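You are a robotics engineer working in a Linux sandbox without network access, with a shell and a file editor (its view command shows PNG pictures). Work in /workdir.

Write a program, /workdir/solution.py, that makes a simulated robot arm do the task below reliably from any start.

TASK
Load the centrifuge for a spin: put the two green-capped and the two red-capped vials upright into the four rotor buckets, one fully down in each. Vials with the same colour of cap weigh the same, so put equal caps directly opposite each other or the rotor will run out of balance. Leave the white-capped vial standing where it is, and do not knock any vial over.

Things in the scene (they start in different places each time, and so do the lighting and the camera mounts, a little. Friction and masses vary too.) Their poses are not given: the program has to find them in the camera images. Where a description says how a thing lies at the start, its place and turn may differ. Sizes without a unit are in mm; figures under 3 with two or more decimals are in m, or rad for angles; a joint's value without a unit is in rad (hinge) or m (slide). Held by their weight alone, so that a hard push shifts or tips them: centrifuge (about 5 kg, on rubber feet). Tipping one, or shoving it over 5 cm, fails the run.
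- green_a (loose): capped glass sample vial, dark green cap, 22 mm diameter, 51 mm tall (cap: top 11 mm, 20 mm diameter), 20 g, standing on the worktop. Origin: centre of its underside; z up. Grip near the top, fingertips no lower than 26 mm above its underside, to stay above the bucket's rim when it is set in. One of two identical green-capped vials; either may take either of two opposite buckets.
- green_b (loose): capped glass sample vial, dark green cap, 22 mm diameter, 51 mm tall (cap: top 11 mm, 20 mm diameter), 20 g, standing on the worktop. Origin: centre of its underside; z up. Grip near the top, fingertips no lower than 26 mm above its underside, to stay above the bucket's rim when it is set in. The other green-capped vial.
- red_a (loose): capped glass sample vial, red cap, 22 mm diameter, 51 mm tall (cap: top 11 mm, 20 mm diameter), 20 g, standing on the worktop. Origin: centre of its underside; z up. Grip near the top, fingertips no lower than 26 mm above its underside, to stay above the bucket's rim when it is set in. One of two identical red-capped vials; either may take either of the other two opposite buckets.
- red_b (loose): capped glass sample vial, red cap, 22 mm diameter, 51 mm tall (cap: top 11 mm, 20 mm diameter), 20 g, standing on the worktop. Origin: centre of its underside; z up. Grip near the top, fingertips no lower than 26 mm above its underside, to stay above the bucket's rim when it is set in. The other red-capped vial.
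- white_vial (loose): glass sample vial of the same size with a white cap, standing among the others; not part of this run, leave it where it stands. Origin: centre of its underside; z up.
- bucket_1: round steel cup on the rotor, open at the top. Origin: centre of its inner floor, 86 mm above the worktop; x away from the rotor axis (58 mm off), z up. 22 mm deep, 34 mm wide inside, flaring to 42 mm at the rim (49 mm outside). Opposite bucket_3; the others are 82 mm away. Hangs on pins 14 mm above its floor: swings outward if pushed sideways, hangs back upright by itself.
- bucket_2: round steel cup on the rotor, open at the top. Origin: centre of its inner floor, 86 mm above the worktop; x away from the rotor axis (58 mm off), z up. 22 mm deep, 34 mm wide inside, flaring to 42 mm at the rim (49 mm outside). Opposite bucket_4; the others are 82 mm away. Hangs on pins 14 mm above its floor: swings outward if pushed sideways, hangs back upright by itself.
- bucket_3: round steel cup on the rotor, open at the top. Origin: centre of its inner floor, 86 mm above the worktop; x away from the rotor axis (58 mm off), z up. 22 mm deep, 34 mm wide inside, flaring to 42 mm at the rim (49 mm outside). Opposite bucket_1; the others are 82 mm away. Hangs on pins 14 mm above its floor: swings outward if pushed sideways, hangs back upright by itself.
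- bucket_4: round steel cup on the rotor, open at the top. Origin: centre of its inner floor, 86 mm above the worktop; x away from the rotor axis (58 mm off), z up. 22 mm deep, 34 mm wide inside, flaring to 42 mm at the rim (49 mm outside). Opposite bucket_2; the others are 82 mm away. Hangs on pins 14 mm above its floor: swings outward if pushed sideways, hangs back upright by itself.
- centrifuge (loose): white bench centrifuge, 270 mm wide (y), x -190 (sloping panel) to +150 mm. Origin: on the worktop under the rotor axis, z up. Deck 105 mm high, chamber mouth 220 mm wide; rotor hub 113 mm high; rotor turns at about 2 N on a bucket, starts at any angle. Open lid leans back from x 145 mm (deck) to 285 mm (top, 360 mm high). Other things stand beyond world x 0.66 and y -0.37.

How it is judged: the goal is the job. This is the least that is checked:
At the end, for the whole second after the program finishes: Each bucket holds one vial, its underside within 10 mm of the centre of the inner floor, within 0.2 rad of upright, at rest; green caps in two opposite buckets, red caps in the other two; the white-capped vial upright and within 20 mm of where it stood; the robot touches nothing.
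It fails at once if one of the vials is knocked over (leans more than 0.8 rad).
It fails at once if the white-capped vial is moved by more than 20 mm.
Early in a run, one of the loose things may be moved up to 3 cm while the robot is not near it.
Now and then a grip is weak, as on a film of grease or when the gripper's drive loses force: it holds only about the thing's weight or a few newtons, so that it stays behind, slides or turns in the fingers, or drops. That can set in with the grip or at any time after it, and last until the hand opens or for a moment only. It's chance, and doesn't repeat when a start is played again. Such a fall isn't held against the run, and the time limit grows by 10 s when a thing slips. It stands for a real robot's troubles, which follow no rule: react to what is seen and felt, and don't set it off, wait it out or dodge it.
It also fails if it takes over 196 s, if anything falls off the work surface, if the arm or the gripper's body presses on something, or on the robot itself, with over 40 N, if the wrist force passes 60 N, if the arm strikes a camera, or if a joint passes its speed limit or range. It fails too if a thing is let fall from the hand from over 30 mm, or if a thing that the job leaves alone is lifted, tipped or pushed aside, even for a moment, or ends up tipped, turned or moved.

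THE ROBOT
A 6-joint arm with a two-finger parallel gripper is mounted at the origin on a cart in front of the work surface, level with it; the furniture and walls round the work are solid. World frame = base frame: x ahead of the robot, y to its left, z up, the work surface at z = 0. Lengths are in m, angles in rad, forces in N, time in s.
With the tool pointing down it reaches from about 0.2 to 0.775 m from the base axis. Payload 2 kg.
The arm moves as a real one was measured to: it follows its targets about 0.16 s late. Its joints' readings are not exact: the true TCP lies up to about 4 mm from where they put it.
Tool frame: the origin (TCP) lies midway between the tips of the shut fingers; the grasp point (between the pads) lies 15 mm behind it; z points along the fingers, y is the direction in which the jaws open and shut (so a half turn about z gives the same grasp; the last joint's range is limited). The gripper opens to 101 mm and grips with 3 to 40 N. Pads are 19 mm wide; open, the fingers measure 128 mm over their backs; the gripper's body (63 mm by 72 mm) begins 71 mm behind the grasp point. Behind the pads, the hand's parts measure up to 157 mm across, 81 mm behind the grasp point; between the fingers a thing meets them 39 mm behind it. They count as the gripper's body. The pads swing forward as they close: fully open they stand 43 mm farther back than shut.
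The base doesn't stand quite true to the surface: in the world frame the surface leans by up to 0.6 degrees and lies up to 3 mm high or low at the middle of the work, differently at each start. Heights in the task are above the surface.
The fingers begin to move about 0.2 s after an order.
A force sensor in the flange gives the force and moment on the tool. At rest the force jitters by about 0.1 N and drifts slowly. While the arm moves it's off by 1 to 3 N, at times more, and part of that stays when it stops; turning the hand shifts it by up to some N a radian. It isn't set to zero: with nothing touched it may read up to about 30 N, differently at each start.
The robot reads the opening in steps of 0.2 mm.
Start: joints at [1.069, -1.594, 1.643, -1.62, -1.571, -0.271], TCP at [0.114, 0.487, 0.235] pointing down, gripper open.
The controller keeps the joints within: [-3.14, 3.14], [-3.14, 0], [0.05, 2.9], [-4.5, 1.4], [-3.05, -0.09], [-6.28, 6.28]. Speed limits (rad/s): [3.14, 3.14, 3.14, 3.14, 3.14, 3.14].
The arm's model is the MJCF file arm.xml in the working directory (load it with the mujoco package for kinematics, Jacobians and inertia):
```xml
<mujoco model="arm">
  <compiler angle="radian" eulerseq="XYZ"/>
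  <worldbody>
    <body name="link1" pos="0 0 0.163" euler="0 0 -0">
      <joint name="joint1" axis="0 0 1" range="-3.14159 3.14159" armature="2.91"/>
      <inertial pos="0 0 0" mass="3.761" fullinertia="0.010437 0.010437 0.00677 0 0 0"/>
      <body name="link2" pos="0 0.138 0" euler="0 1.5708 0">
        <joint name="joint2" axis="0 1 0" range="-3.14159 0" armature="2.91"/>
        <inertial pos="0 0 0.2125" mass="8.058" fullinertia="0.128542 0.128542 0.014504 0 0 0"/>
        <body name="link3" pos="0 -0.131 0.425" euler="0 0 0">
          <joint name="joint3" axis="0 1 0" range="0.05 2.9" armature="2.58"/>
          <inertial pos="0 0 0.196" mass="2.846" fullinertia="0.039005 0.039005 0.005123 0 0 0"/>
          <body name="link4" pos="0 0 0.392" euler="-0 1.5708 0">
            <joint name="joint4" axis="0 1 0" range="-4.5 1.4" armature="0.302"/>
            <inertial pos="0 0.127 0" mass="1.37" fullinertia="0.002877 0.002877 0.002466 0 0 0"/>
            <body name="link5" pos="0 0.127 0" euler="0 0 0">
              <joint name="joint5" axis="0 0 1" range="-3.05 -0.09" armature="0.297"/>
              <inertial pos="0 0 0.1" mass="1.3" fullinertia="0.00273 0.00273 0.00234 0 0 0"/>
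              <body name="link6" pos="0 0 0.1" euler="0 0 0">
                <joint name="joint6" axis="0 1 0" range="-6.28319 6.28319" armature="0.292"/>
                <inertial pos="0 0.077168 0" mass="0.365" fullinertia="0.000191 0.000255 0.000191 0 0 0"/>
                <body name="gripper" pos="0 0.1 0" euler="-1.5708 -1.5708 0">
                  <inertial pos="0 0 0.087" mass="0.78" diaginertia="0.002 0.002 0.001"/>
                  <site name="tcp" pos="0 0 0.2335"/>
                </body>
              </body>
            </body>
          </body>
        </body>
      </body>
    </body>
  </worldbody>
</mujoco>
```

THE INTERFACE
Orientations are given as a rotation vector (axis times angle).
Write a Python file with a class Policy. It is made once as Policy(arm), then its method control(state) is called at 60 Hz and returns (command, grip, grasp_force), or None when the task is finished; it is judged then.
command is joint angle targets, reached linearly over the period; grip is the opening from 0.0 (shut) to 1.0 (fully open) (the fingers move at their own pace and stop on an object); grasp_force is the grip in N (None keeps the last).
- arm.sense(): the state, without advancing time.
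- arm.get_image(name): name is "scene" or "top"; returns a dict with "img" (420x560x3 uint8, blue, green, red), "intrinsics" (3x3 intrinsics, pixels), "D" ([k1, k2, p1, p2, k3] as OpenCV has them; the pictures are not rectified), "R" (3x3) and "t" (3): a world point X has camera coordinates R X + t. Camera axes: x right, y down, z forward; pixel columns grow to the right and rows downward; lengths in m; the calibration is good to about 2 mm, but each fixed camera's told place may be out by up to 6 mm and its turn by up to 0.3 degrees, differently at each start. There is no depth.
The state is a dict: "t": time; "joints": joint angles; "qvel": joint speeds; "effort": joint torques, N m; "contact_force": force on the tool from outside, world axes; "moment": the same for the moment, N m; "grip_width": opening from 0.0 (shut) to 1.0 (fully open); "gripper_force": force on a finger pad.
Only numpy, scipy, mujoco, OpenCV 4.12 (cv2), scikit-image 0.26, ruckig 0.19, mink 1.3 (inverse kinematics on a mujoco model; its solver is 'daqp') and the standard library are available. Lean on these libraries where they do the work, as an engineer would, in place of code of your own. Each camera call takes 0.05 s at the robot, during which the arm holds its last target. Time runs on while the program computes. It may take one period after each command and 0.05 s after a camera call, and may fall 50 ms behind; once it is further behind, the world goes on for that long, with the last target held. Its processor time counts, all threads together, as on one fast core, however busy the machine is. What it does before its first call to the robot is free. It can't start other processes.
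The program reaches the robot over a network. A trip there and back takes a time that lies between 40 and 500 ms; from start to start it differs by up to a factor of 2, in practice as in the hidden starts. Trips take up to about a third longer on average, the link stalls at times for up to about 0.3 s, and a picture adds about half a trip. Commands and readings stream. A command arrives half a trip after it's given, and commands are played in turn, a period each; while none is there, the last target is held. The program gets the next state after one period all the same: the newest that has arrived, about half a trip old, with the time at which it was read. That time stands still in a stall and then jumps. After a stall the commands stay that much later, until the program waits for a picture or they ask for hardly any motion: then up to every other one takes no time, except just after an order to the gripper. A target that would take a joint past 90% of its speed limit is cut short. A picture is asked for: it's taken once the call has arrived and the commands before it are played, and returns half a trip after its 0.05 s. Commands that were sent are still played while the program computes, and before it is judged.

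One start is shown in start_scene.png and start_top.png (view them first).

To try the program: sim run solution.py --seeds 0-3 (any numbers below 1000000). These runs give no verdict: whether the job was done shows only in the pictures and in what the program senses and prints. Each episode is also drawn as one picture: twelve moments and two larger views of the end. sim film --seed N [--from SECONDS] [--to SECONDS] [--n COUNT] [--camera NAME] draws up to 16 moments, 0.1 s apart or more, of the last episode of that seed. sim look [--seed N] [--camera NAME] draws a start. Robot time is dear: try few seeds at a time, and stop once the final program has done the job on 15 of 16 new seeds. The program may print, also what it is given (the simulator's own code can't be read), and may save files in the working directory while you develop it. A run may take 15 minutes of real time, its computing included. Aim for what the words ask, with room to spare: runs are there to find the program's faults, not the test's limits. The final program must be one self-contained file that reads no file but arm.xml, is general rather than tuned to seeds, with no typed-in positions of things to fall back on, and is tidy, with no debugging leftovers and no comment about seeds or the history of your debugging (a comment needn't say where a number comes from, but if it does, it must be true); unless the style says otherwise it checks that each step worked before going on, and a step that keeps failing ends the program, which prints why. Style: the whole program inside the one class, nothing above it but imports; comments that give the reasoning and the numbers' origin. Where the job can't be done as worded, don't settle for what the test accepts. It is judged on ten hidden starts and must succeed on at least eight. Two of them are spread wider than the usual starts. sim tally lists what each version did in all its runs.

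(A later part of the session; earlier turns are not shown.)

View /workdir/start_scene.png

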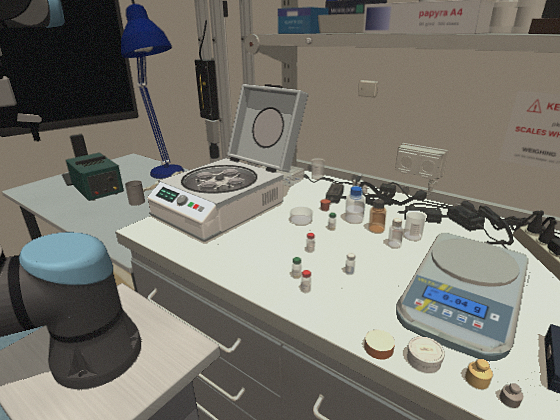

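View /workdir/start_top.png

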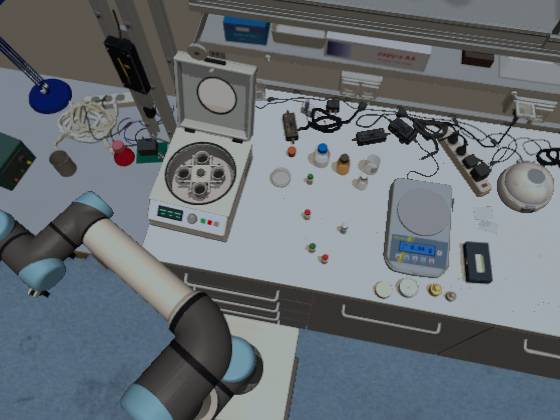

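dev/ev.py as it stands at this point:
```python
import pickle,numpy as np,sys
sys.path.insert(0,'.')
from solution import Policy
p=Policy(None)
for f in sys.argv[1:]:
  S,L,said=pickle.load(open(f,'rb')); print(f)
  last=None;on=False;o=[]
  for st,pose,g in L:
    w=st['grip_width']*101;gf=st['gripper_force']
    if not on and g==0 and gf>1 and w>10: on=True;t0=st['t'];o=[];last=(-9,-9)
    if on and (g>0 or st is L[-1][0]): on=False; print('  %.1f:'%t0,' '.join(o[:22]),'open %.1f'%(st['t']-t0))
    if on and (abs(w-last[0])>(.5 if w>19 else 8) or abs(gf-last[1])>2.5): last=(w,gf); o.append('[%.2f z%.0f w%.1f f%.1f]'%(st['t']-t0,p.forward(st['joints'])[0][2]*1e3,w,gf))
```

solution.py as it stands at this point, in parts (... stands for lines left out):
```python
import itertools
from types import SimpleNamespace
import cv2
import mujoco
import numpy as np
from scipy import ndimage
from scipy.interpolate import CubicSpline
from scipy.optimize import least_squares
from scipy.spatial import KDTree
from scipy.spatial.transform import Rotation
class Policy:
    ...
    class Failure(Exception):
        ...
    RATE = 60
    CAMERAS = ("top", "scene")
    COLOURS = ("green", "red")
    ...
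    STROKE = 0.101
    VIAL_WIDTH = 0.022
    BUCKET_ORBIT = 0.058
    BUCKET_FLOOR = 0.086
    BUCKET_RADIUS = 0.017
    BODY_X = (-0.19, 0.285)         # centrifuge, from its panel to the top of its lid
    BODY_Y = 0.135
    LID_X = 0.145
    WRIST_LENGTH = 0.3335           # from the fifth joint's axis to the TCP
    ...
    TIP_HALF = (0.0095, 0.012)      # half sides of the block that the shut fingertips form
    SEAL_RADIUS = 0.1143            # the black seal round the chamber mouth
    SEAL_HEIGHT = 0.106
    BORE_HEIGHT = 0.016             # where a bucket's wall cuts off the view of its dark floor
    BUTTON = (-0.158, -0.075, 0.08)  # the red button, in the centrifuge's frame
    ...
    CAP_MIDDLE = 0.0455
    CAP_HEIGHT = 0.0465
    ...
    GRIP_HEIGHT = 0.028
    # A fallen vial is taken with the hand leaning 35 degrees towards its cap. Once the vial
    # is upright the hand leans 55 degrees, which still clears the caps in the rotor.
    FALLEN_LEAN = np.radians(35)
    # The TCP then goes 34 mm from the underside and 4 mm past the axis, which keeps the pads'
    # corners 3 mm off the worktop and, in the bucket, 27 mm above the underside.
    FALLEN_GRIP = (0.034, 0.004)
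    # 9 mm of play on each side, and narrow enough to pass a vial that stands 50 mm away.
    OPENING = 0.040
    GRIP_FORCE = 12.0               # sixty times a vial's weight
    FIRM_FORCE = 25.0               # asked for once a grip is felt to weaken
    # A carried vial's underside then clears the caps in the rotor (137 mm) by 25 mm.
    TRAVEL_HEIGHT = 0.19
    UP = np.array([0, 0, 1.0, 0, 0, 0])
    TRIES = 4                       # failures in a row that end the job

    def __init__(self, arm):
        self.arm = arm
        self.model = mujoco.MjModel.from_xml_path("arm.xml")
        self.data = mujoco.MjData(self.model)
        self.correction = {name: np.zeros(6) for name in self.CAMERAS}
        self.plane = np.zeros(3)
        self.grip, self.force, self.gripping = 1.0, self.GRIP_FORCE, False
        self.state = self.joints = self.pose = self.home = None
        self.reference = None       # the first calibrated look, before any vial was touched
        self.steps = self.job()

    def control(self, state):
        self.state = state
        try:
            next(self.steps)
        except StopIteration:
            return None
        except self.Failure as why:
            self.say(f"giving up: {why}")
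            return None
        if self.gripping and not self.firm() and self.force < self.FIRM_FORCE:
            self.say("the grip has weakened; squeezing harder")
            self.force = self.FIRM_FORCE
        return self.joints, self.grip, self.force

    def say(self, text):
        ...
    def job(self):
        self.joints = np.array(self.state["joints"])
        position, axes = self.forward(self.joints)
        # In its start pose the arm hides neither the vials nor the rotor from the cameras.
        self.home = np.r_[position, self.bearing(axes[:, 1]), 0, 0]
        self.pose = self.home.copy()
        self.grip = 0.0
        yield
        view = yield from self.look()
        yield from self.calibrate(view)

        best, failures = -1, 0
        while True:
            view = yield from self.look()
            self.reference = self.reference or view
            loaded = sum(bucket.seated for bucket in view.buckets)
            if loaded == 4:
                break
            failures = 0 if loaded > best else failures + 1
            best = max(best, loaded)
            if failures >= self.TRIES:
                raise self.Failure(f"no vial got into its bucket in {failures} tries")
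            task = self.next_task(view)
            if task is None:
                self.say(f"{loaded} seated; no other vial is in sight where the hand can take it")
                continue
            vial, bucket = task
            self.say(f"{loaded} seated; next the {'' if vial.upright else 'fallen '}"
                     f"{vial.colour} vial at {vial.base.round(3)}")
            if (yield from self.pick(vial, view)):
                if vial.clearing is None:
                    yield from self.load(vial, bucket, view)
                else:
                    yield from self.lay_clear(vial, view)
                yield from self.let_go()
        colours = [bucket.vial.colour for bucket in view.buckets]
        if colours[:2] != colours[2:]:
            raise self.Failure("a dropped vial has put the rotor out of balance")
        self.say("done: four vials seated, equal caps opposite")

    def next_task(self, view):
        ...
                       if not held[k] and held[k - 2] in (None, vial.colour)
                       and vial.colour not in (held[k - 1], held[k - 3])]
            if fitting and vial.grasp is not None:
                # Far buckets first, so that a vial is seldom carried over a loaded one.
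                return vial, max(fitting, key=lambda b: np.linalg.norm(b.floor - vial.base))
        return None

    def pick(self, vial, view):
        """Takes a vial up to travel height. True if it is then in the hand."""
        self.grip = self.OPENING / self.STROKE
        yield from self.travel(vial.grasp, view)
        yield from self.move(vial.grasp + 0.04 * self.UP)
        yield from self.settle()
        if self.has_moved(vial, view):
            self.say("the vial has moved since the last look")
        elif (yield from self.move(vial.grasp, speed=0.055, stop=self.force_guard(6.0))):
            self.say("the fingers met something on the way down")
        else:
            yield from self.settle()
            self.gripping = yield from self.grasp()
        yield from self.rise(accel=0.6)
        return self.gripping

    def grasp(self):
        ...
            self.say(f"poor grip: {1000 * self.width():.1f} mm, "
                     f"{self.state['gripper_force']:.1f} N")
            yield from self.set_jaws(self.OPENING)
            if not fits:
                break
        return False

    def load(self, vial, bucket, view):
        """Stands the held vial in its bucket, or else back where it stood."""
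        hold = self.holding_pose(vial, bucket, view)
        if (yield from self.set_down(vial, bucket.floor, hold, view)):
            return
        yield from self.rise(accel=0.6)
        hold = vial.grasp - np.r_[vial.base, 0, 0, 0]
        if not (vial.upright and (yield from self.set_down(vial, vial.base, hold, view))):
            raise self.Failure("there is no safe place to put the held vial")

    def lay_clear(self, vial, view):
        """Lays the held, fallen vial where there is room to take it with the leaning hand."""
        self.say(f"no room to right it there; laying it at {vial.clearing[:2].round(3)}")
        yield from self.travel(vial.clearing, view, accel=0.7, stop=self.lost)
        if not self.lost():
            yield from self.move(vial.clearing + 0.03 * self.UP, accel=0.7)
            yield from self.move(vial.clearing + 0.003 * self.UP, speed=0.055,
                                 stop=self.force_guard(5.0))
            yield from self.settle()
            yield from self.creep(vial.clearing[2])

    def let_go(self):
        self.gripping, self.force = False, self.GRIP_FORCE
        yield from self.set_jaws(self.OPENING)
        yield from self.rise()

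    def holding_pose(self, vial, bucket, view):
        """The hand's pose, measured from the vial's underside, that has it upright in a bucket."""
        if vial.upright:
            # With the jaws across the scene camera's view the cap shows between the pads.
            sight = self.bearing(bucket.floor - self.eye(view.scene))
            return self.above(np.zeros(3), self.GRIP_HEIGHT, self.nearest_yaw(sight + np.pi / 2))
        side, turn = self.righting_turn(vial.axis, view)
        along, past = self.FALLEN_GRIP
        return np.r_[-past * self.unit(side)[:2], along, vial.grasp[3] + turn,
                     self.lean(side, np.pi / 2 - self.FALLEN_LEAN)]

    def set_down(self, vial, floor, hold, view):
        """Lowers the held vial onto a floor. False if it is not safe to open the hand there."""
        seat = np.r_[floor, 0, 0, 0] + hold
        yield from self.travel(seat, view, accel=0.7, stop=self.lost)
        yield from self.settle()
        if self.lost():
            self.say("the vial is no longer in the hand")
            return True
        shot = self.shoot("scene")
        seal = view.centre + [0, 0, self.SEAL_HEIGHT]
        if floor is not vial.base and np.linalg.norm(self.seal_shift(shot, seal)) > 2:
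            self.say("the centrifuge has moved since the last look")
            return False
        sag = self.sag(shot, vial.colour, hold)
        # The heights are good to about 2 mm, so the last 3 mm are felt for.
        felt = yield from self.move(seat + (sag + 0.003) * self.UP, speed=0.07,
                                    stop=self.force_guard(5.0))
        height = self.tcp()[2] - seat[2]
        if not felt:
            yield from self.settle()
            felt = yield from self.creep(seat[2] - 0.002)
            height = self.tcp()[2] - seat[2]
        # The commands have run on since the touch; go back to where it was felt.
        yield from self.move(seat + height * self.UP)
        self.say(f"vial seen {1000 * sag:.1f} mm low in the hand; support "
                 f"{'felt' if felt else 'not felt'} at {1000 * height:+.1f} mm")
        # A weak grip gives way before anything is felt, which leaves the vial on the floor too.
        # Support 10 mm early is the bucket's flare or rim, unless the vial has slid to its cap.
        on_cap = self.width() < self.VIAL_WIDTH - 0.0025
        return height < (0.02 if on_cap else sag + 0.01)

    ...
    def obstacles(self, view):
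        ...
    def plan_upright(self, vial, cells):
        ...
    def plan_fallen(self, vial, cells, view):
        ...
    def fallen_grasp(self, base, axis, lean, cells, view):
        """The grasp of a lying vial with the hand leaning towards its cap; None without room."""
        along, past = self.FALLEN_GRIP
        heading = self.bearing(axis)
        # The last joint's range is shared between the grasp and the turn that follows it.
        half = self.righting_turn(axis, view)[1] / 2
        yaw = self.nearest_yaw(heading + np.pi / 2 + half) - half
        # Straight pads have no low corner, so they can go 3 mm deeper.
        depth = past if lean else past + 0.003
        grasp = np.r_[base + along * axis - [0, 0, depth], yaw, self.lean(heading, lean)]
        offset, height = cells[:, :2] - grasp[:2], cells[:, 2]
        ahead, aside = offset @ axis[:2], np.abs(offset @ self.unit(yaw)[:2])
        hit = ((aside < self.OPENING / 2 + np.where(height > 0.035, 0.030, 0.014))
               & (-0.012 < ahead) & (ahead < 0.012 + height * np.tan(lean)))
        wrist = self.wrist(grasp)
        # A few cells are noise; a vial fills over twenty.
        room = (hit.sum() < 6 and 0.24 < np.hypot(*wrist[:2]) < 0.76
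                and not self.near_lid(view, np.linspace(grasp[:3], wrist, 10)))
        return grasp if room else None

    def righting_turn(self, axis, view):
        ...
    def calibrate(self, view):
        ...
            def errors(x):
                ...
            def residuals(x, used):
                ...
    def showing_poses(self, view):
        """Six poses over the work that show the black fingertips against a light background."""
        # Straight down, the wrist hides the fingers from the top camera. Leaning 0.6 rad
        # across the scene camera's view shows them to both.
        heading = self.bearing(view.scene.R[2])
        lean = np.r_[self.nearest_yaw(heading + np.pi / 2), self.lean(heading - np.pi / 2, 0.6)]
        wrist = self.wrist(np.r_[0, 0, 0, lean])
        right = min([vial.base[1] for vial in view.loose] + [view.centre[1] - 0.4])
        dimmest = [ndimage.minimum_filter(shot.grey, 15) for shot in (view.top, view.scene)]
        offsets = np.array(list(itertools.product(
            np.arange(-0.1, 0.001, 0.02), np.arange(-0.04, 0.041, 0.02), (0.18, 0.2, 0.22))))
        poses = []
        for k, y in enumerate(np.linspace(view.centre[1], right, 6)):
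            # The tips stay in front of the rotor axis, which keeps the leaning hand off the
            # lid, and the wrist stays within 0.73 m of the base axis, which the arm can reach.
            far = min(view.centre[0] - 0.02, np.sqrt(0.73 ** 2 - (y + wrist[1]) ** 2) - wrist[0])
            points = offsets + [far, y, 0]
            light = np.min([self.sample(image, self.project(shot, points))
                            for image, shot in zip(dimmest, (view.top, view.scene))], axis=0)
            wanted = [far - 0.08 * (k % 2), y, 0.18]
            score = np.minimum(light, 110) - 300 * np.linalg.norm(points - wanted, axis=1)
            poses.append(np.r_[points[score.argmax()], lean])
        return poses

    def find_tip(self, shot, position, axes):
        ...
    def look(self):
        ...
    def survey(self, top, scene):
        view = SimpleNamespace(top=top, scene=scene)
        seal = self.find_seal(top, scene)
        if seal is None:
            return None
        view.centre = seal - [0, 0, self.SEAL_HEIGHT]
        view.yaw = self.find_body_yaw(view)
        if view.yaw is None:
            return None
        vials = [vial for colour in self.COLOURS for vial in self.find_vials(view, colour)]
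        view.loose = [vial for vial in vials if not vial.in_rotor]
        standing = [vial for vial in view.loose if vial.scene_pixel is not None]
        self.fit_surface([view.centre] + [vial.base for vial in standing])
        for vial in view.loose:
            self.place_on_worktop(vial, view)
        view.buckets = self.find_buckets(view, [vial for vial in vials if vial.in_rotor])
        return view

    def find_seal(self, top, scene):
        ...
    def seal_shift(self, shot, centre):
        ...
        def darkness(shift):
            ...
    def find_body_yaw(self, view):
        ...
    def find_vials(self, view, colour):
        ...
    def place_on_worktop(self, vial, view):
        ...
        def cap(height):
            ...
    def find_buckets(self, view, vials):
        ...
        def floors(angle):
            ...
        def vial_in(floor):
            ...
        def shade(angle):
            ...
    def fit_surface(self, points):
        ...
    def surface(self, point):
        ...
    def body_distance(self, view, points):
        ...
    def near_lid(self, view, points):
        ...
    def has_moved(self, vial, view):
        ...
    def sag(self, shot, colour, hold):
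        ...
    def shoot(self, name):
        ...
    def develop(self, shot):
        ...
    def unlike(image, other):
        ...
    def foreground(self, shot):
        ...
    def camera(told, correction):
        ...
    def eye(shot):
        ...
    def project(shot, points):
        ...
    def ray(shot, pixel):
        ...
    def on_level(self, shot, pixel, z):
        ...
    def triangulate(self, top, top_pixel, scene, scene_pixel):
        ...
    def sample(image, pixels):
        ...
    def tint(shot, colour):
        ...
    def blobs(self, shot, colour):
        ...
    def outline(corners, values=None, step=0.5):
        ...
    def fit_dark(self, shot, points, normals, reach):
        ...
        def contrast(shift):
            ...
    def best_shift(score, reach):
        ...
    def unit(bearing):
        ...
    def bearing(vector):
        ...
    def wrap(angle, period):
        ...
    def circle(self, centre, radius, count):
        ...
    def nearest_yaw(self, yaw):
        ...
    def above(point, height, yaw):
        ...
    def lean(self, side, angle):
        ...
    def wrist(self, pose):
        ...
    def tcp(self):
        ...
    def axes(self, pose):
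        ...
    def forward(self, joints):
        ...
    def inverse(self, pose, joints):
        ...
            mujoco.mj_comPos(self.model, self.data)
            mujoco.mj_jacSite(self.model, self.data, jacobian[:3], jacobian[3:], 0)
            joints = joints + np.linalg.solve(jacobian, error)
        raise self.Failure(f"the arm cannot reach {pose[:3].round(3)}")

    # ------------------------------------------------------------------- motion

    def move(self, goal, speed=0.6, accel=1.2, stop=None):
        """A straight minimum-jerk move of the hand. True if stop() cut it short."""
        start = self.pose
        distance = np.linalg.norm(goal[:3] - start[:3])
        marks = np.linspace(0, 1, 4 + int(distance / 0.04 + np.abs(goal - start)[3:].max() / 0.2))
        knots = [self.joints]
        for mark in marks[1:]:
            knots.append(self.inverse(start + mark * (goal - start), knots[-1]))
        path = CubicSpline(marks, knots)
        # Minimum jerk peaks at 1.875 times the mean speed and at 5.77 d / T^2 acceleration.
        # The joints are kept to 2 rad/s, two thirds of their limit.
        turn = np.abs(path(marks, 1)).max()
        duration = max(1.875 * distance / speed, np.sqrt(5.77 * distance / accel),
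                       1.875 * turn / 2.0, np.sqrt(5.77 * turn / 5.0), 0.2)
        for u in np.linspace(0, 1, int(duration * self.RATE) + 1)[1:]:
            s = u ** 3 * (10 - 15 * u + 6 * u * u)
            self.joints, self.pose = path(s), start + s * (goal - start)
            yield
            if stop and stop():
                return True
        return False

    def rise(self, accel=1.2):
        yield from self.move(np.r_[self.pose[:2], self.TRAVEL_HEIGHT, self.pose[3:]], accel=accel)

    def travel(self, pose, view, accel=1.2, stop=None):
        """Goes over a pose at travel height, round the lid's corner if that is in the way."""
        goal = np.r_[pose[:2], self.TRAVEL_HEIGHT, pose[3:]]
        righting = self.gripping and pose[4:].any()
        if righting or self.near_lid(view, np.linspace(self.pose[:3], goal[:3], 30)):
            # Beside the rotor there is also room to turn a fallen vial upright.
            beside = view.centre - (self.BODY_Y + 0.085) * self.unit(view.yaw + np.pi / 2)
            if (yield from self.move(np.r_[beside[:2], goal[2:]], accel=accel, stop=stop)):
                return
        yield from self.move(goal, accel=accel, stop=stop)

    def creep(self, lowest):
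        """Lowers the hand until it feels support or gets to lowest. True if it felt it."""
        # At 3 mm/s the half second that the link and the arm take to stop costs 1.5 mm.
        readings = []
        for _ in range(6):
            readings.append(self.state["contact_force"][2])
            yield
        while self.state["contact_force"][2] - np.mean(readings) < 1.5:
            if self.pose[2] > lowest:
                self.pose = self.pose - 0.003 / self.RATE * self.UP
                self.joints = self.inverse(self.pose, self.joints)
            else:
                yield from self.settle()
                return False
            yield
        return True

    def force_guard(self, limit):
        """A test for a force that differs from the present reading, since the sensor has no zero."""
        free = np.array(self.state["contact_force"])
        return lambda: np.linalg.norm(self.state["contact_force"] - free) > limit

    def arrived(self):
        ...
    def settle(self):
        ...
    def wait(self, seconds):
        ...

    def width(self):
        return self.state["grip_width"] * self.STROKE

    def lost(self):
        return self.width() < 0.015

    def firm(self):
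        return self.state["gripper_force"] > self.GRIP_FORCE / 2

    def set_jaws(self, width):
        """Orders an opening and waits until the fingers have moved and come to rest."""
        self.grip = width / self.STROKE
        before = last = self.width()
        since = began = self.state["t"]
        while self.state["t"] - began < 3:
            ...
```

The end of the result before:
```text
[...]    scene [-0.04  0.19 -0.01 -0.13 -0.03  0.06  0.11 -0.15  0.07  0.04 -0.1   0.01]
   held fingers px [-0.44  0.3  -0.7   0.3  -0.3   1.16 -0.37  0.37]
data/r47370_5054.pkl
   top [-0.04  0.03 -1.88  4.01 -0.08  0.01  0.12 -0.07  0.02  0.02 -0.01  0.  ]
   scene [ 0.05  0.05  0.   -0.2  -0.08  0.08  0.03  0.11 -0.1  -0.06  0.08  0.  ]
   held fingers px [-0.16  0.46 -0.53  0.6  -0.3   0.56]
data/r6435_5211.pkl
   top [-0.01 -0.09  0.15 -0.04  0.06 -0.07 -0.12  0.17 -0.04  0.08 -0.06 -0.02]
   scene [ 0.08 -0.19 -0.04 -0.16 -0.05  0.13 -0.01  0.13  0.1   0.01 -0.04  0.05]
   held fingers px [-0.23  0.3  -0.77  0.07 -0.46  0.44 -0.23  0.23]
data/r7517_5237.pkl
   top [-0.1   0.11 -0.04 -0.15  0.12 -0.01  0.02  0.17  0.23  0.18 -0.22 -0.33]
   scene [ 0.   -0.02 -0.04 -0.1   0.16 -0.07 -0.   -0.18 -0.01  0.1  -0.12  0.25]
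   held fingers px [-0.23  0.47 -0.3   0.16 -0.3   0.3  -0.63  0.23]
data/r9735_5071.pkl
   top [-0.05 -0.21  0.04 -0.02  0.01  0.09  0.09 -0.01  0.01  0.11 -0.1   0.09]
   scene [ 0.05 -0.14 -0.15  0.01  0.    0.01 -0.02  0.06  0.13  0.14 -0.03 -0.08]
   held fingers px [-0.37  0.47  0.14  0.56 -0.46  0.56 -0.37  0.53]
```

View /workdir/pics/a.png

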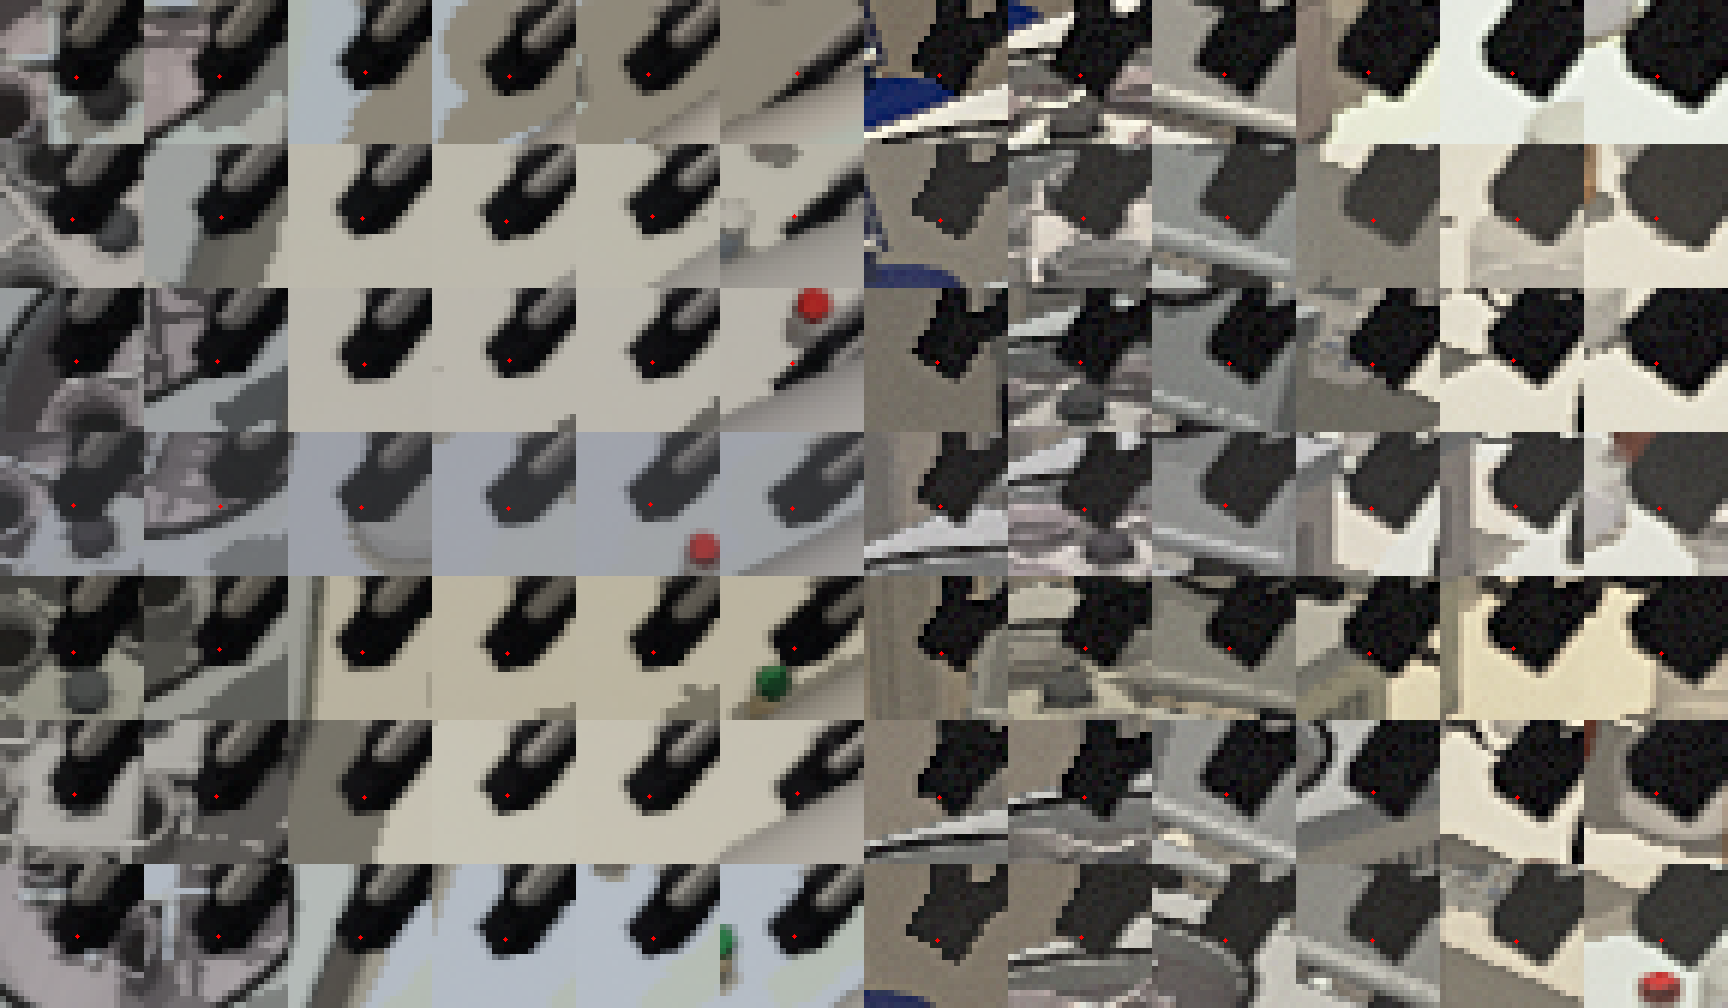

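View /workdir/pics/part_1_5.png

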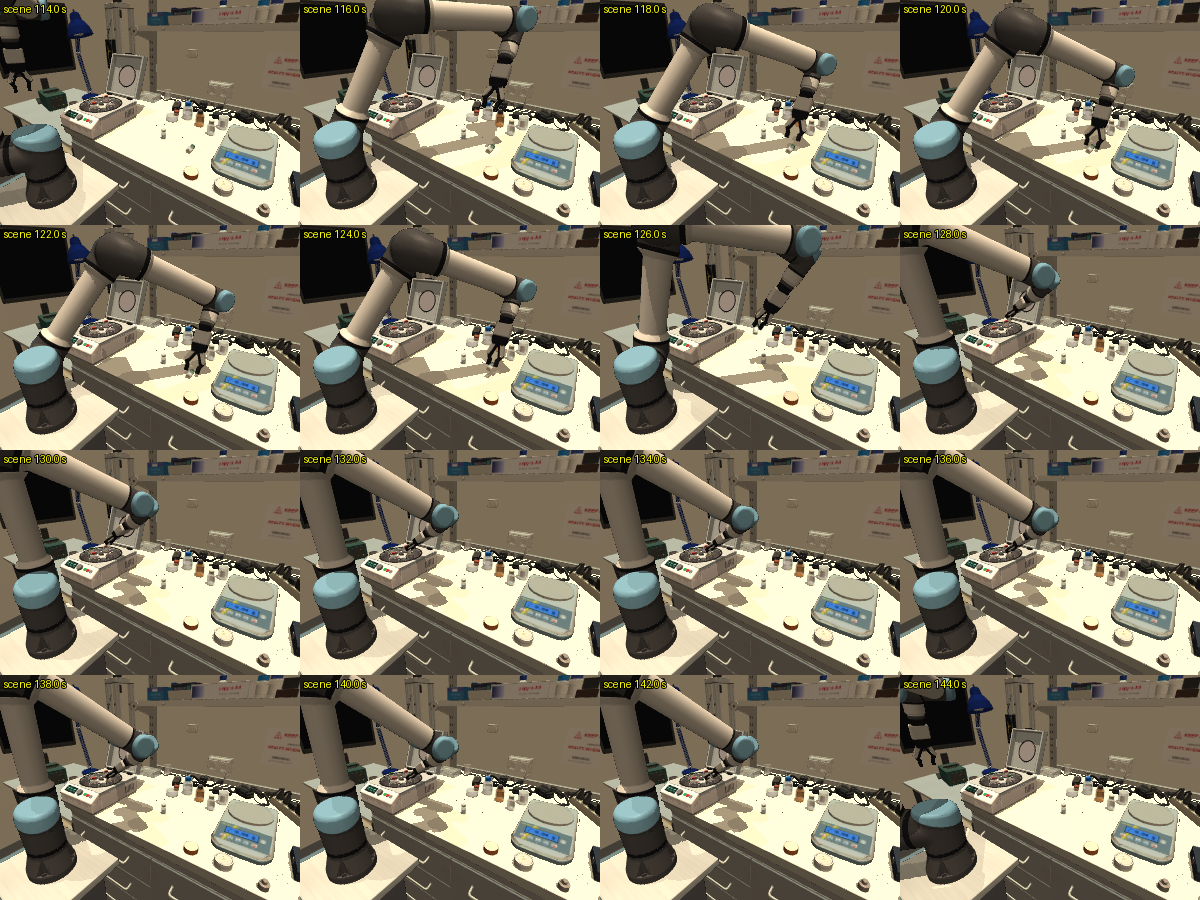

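```bash
cd /workdir; python - <<'E'
import pickle
S,L,said=pickle.load(open('data/r10583_7376.pkl','rb'))
print([(round(l[0]['t'],2),round(l[0]['gripper_force'],2)) for l in L if 78.6<l[0]['t']<81][::6])
E
```

```text
[(78.62, 10.84), (78.74, 5.53), (78.85, 4.24), (78.93, 4.15), (79.06, 4.14), (79.16, 4.14), (79.26, 4.13), (79.34, 4.13), (79.46, 4.13), (79.55, 4.13), (79.66, 4.13), (79.76, 4.13), (79.86, 4.13), (79.94, 4.13), (80.06, 4.13), (80.15, 4.13), (80.25, 4.13), (80.34, 4.13), (80.46, 4.13), (80.54, 4.13), (80.65, 4.13), (80.76, 4.13), (80.85, 4.13), (80.93, 4.13)]
```

```bash
cd /workdir; python - <<'E'
s=open('solution.py').read()
def rep(a,b):
    global s
    assert s.count(a)==1,a
    s=s.replace(a,b)
def block(a,b,new):
    global s
    assert s.count(a)==1,a
    i=s.index(a); j=s.index(b,i); s=s[:i]+new+s[j:]
rep("    FIRM_FORCE = 25.0               # asked for once a grip is felt to weaken\n","")
rep("self.grip, self.force, self.gripping = 1.0, self.GRIP_FORCE, False","self.grip = 1.0")
block("        if self.gripping and not self.firm()","    def say","        return self.joints, self.grip, self.GRIP_FORCE\n\n")
rep('''    OPENING = 0.040
''','''    OPENING = 0.040
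    FALLEN_OPENING = 0.033          # less, since a fallen vial may lie close beside something
''')
rep("yield from self.let_go()","yield from self.set_jaws(self.opening(vial))\n                yield from self.rise()")
block("    def let_go","    def holding_pose","")
block("    def pick(self","    def load(self",'''    def opening(self, vial):
        return self.OPENING if vial.upright else self.FALLEN_OPENING

    def pick(self, vial, view):
        """Grasps a vial and rises to travel height. True if the grasp took."""
        self.grip = self.opening(vial) / self.STROKE
        yield from self.travel(vial.grasp, view)
        yield from self.move(vial.grasp + 0.04 * self.UP)
        yield from self.settle()
        held = False
        if self.has_moved(vial, view):
            self.say("the vial has moved since the last look")
        elif (yield from self.move(vial.grasp, speed=0.055, stop=self.force_guard(6.0))):
            self.say("the fingers met something on the way down")
        else:
            yield from self.settle()
            held = yield from self.grasp(vial)
        yield from self.rise(accel=0.6)
        return held

    def grasp(self, vial):
        """Shuts the jaws, afresh if the pads feel a weak grip. False, with open jaws, on failure."""
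        for _ in range(self.TRIES):
            yield from self.set_jaws(0.0)
            fits = abs(self.width() - self.VIAL_WIDTH) < 0.004
            if fits and self.state["gripper_force"] > self.GRIP_FORCE / 2:
                return True
            self.say(f"poor grip: {1000 * self.width():.1f} mm, "
                     f"{self.state['gripper_force']:.1f} N")
            yield from self.set_jaws(self.opening(vial))
            if not fits:
                break
        return False

''')
rep('''
    def firm(self):
        return self.state["gripper_force"] > self.GRIP_FORCE / 2
''','')
block("        if not self.lost():\n            yield from self.move(vial.clearing","    def holding_pose",'''        if not self.lost():
            yield from self.move(vial.clearing + 0.015 * self.UP, accel=0.7, stop=self.lost)
            yield from self.settle()
            yield from self.creep(vial.clearing[2] + 0.003, vial.clearing[2])

''')
rep("yield from self.travel(seat, view, accel=0.7, stop=self.lost)","yield from self.travel(seat, view, accel=0.7, stop=self.lost, righting=not vial.upright)")
rep('''stop=None):
        """Goes over''','''stop=None, righting=False):
        """Goes over''')
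rep("        righting = self.gripping and pose[4:].any()\n","")
block("        # The heights are good to about 2 mm","        # A weak grip gives way",'''        # Fast only while the vial is above the rim, 22 mm up, and the fingers are above where
        # its cap would be if it dropped in. The heights are good to about 2 mm.
        yield from self.move(seat + (sag + 0.026) * self.UP, accel=0.7, stop=self.lost)
        yield from self.settle()
        felt = yield from self.creep(seat[2] + sag + 0.003, seat[2] - 0.002)
        if self.lost():
            self.say("the vial has dropped from the hand")
            return True
        height = self.pose[2] - seat[2]
        self.say(f"vial seen {1000 * sag:.1f} mm low in the hand; support "
                 f"{'felt' if felt else 'not felt'} at {1000 * height:+.1f} mm")
''')
block("    def creep(self","    def force_guard",'''    def creep(self, near, lowest):
        """Lowers the held vial until it is lost, supported or at lowest. True if supported."""
        forces = []
        for _ in range(8):
            forces.append(self.state["contact_force"][2])
            yield
        free = np.mean(forces)
        while not self.lost():
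            # The link and the arm take half a second to stop, and the contact is as stiff as
            # 9 N/mm: hence 3 mm/s below near, where the touch is expected, and 7 mm/s above.
            speed, limit = (0.007, 3.0) if self.pose[2] > near else (0.003, 1.5)
            forces.append(self.state["contact_force"][2])
            if np.mean(forces[-3:]) - free > limit:
                # The commands have run on since the touch; go back to where it was felt.
                yield from self.move(self.pose + (self.tcp()[2] - self.pose[2]) * self.UP)
                return True
            if self.pose[2] <= lowest:
                yield from self.settle()
                break
            self.pose = self.pose - speed / self.RATE * self.UP
            self.joints = self.inverse(self.pose, self.joints)
            yield
        return False

''')
rep("hit = ((aside < self.OPENING / 2","hit = ((aside < self.FALLEN_OPENING / 2")
rep('''        standing = [vial for vial in view.loose if vial.scene_pixel is not None]
        self.fit_surface([view.centre] + [vial.base for vial in standing])
''','''        # The worktop's plane is best known while all the vials still stand on it.
        if not self.reference:
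            self.fit_surface([view.centre] + [vial.base for vial in view.loose
                                              if vial.scene_pixel is not None])
''')
rep('''        right = min([vial.base[1] for vial in view.loose] + [view.centre[1] - 0.4])
''','')
rep('''        for k, y in enumerate(np.linspace(view.centre[1], right, 6)):''','''        # From the rotor across the vials, as far as the forearm leaves the tips in sight.
        for k, y in enumerate(np.linspace(view.centre[1], -0.16, 6)):''')
rep('''where the hand can take it")
''','''where the hand can take it")
                yield from self.wait(1.0)
''')
open('solution.py','w').write(s)
E
python dev/off2.py data/r47370_5054.pkl | tail -3
cat solution.py dev/tail.py dev/droptail.py > dev/drop.py; time sim run dev/drop.py --seeds 6-9
```

```text
  98 [('g', False, 1.31, 0.0, True)] 
  98 [('g', False, 1.17, 0.0, True)] 
  98 [('g', False, 1.24, 0.0, True)] 
seed 6: ran (157.05 s, 1.03 s of it while the program computed)
  peaks (forces smoothed over 0.04 s; joint_speed as a share of its limit): {'wrist_N': 16.4, 'joint_speed': 0.62}
  printed:
      14.4 s  top camera: 6 of 6 sightings fit to 0.09 px
      14.4 s  scene camera: 6 of 6 sightings fit to 0.09 px
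      18.8 s  0 seated; next the red vial at [ 0.411 -0.229  0.005]
      38.2 s  vial seen 2.5 mm low in the hand; support felt at +1.2 mm
      42.1 s  1 seated; next the red vial at [ 0.548 -0.173  0.005]
      60.6 s  vial seen 1.5 mm low in the hand; support felt at +1.4 mm
      64.6 s  2 seated; next the green vial at [ 0.461 -0.069  0.005]
      82.7 s  vial seen 2.0 mm low in the hand; support felt at +1.9 mm
      86.8 s  3 seated; next the green vial at [ 0.416 -0.079  0.005]
     104.1 s  3 seated; next the fallen green vial at [ 0.42  -0.078  0.017]
     112.6 s  no room to right it there; laying it at [ 0.46  -0.149]
     124.1 s  3 seated; next the fallen green vial at [ 0.448 -0.115  0.016]
     132.4 s  poor grip: 19.6 mm, 2.7 N
     150.3 s  vial seen 20.0 mm low in the hand; support felt at +10.4 mm
     154.6 s  done: four vials seated, equal caps opposite
    saved /workdir/data/r47370_8267.pkl
seed 7: ran (138.53 s, 1.0 s of it while the program computed)
  peaks (forces smoothed over 0.04 s; joint_speed as a share of its limit): {'wrist_N': 14.55, 'joint_speed': 0.62}
  printed:
      14.2 s  top camera: 6 of 6 sightings fit to 0.12 px
      14.2 s  scene camera: 6 of 6 sightings fit to 0.18 px
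      18.2 s  0 seated; next the green vial at [ 0.457 -0.266  0.002]
      37.9 s  vial seen 3.0 mm low in the hand; support felt at +1.4 mm
      41.6 s  1 seated; next the red vial at [ 0.49  -0.186  0.003]
      61.8 s  vial seen 0.5 mm low in the hand; support felt at +0.2 mm
      67.4 s  2 seated; next the green vial at [ 0.313 -0.316  0.001]
      88.2 s  vial seen 1.5 mm low in the hand; support felt at +0.1 mm
      91.9 s  3 seated; next the red vial at [ 0.639 -0.243  0.003]
     109.9 s  3 seated; next the red vial at [ 0.646 -0.249  0.003]
     132.2 s  vial seen 0.5 mm low in the hand; support not felt at -2.0 mm
     136.0 s  done: four vials seated, equal caps opposite
    saved /workdir/data/r7855_7162.pkl
seed 8: ran (154.51 s, 1.13 s of it while the program computed)
  peaks (forces smoothed over 0.04 s; joint_speed as a share of its limit): {'wrist_N': 15.5, 'joint_speed': 0.61}
  printed:
      17.6 s  top camera: 5 of 6 sightings fit to 0.08 px
      17.6 s  scene camera: 6 of 6 sightings fit to 0.10 px
      22.1 s  0 seated; next the green vial at [ 0.426 -0.246  0.004]
      43.0 s  vial seen 4.0 mm low in the hand; support felt at +3.3 mm
      47.1 s  1 seated; next the red vial at [ 0.5   -0.161  0.004]
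      67.1 s  vial seen 3.0 mm low in the hand; support felt at +2.7 mm
      71.0 s  2 seated; next the green vial at [ 0.513 -0.235  0.004]
      91.0 s  vial seen 2.0 mm low in the hand; support felt at +2.8 mm
      95.1 s  3 seated; next the red vial at [ 0.329 -0.365  0.005]
     102.4 s  the vial has moved since the last look
     109.1 s  3 seated; next the red vial at [ 0.329 -0.365  0.005]
     116.9 s  the vial has moved since the last look
     123.5 s  3 seated; next the red vial at [ 0.329 -0.365  0.005]
     130.8 s  the vial has moved since the last look
     137.5 s  3 seated; next the red vial at [ 0.329 -0.365  0.005]
     144.9 s  the vial has moved since the last look
     151.6 s  giving up: no vial got into its bucket in 4 tries
    saved /workdir/data/r1544_7544.pkl
seed 9: ran (134.57 s, 1.01 s of it while the program computed)
  peaks (forces smoothed over 0.04 s; joint_speed as a share of its limit): {'wrist_N': 10.33, 'joint_speed': 0.61}
  printed:
      13.0 s  top camera: 6 of 6 sightings fit to 0.09 px
      13.0 s  scene camera: 6 of 6 sightings fit to 0.12 px
      16.9 s  0 seated; next the green vial at [ 0.517 -0.013  0.001]
      34.6 s  vial seen 1.5 mm low in the hand; support felt at +0.7 mm
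      38.5 s  1 seated; next the red vial at [ 0.523 -0.091  0.001]
      56.0 s  vial seen 0.0 mm low in the hand; support felt at +0.5 mm
      59.8 s  2 seated; next the green vial at [ 0.473 -0.197  0.002]
      67.9 s  poor grip: 21.9 mm, 2.7 N
      79.9 s  vial seen 0.0 mm low in the hand; support felt at +0.2 mm
      83.6 s  3 seated; next the red vial at [ 0.46  -0.265  0.002]
     103.9 s  3 seated; next the fallen red vial at [ 0.444 -0.237  0.013]
     128.1 s  vial seen 20.0 mm low in the hand; support felt at +2.6 mm
     132.2 s  done: four vials seated, equal caps opposite
    saved /workdir/data/r24234_7095.pkl
seed 6 drawn, picture: /workdir/pics/film_17_6.png
seed 7 drawn, picture: /workdir/pics/film_17_7.png
seed 8 drawn, picture: /workdir/pics/film_17_8.png
seed 9 drawn, picture: /workdir/pics/film_17_9.png
4 run

real	10m57.628s
user	0m0.071s
sys	0m0.029s
```

```bash
cd /workdir; python dev/ev.py data/r47370_8267.pkl data/r7855_7162.pkl data/r24234_7095.pkl;python dev/off2.py data/r47370_8267.pkl data/r7855_7162.pkl data/r24234_7095.pkl | grep '\[\] '; python - <<'E'
import sys,pickle,cv2,numpy as np
sys.path.insert(0,'.')
from solution import Policy
p=Policy(None);T=[]
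S,L,said=pickle.load(open('data/r1544_7544.pkl','rb'))
for n,told,c,st,pose in S:
    if n=='scene' and 94<st['t']<104:
        sh=p.develop(p.camera(told,c)); u=p.project(sh,np.array([.329,-.365,.051])); x,y=u.astype(int); print([(b-u,a) for b,a in p.blobs(sh,'red') if np.linalg.norm(b-u)<20]); T.append(cv2.resize(told['img'][y-35:y+25,x-25:x+25],None,fx=8,fy=8,interpolation=0))
for f,t0,t1,ts in (('data/r47370_8267.pkl',135,150,0),('data/r24234_7095.pkl',110,128,0)):
  S,L,said=pickle.load(open(f,'rb'))
  for n,told,c,st,pose in S:
    if n=='scene' and t0<st['t']<t1 and st['grip_width']<.3:
        sh=p.develop(p.camera(told,c)); x,y=p.project(sh,pose[:3]).astype(int);  T.append(cv2.resize(told['img'][y-20:y+20,x-15:x+25],None,fx=12,fy=12,interpolation=0))
cv2.imwrite('pics/a.png',np.hstack(T))
E
sim film --seed 6 --from 130 --to 137 --n 12 --camera scene
```

View /workdir/pics/a.png

```text
data/r47370_8267.pkl
  26.9: [0.00 z33 w21.3 f6.3] [0.02 z33 w20.8 f11.3] open 11.2
  50.2: [0.00 z33 w21.3 f5.8] [0.02 z33 w20.8 f11.4] open 10.4
  72.2: [0.00 z33 w21.3 f5.9] [0.02 z33 w20.8 f11.5] open 10.5
  94.2: [0.00 z33 w21.3 f7.2] [0.02 z33 w21.1 f11.1] open 3.2
  111.0: [0.00 z10 w21.5 f12.2] open 8.3
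  131.8: [0.00 z12 w24.7 f1.9] [0.02 z12 w22.9 f4.8] [0.04 z12 w21.9 f11.8] [0.18 z12 w20.6 f5.1] [0.20 z12 w19.6 f5.0] open 0.6
  133.9: [0.00 z12 w18.8 f11.2] open 16.3
data/r7855_7162.pkl
  26.3: [0.00 z30 w21.3 f5.3] [0.02 z30 w20.6 f11.7] open 11.6
  50.7: [0.00 z31 w21.3 f6.4] [0.02 z31 w20.8 f11.4] open 11.2
  76.6: [0.00 z29 w20.6 f12.5] open 11.6
  100.2: [0.00 z31 w21.3 f7.4] [0.02 z31 w21.1 f10.9] open 3.7
  118.2: [0.00 z31 w21.3 f7.1] [0.02 z31 w21.1 f11.1] open 14.0
data/r24234_7095.pkl
  24.1: [0.00 z29 w20.8 f11.8] open 10.4
  45.9: [0.00 z29 w20.8 f11.9] open 10.2
  67.4: [0.00 z30 w21.1 f10.8] [0.22 z30 w21.7 f3.9] open 0.5
  69.5: [0.00 z30 w21.3 f7.4] [0.02 z30 w21.1 f11.0] open 10.4
  92.8: [0.00 z30 w21.3 f7.2] [0.02 z30 w21.1 f11.1] [0.28 z30 w21.3 f8.3] open 3.0
  111.0: [0.00 z9 w22.9 f8.6] [0.02 z9 w22.7 f11.5] open 17.1
  155 [] [[-0.5, 1.0, -0.2], [-0.3, 1.3, -1.2], [1.4, 2.2, 0.6], [1.2, 1.3, -0.2]]
  136 [] [[-0.9, 0.5, -0.8], [-1.4, -0.0, 0.8], [0.5, 1.6, 0.1], [0.9, 0.4, 0.5]]
  132 [] [[-0.4, -0.6, -0.1], [1.2, 2.1, -0.6], [0.5, 1.8, 0.8], [4.9, -0.1, 0.2]]
[(array([0.9143352 , 0.32715865]), np.int64(45))]
[(array([0.98322819, 2.40143653]), np.int64(50))]
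picture: /workdir/pics/part_2_6.png
```

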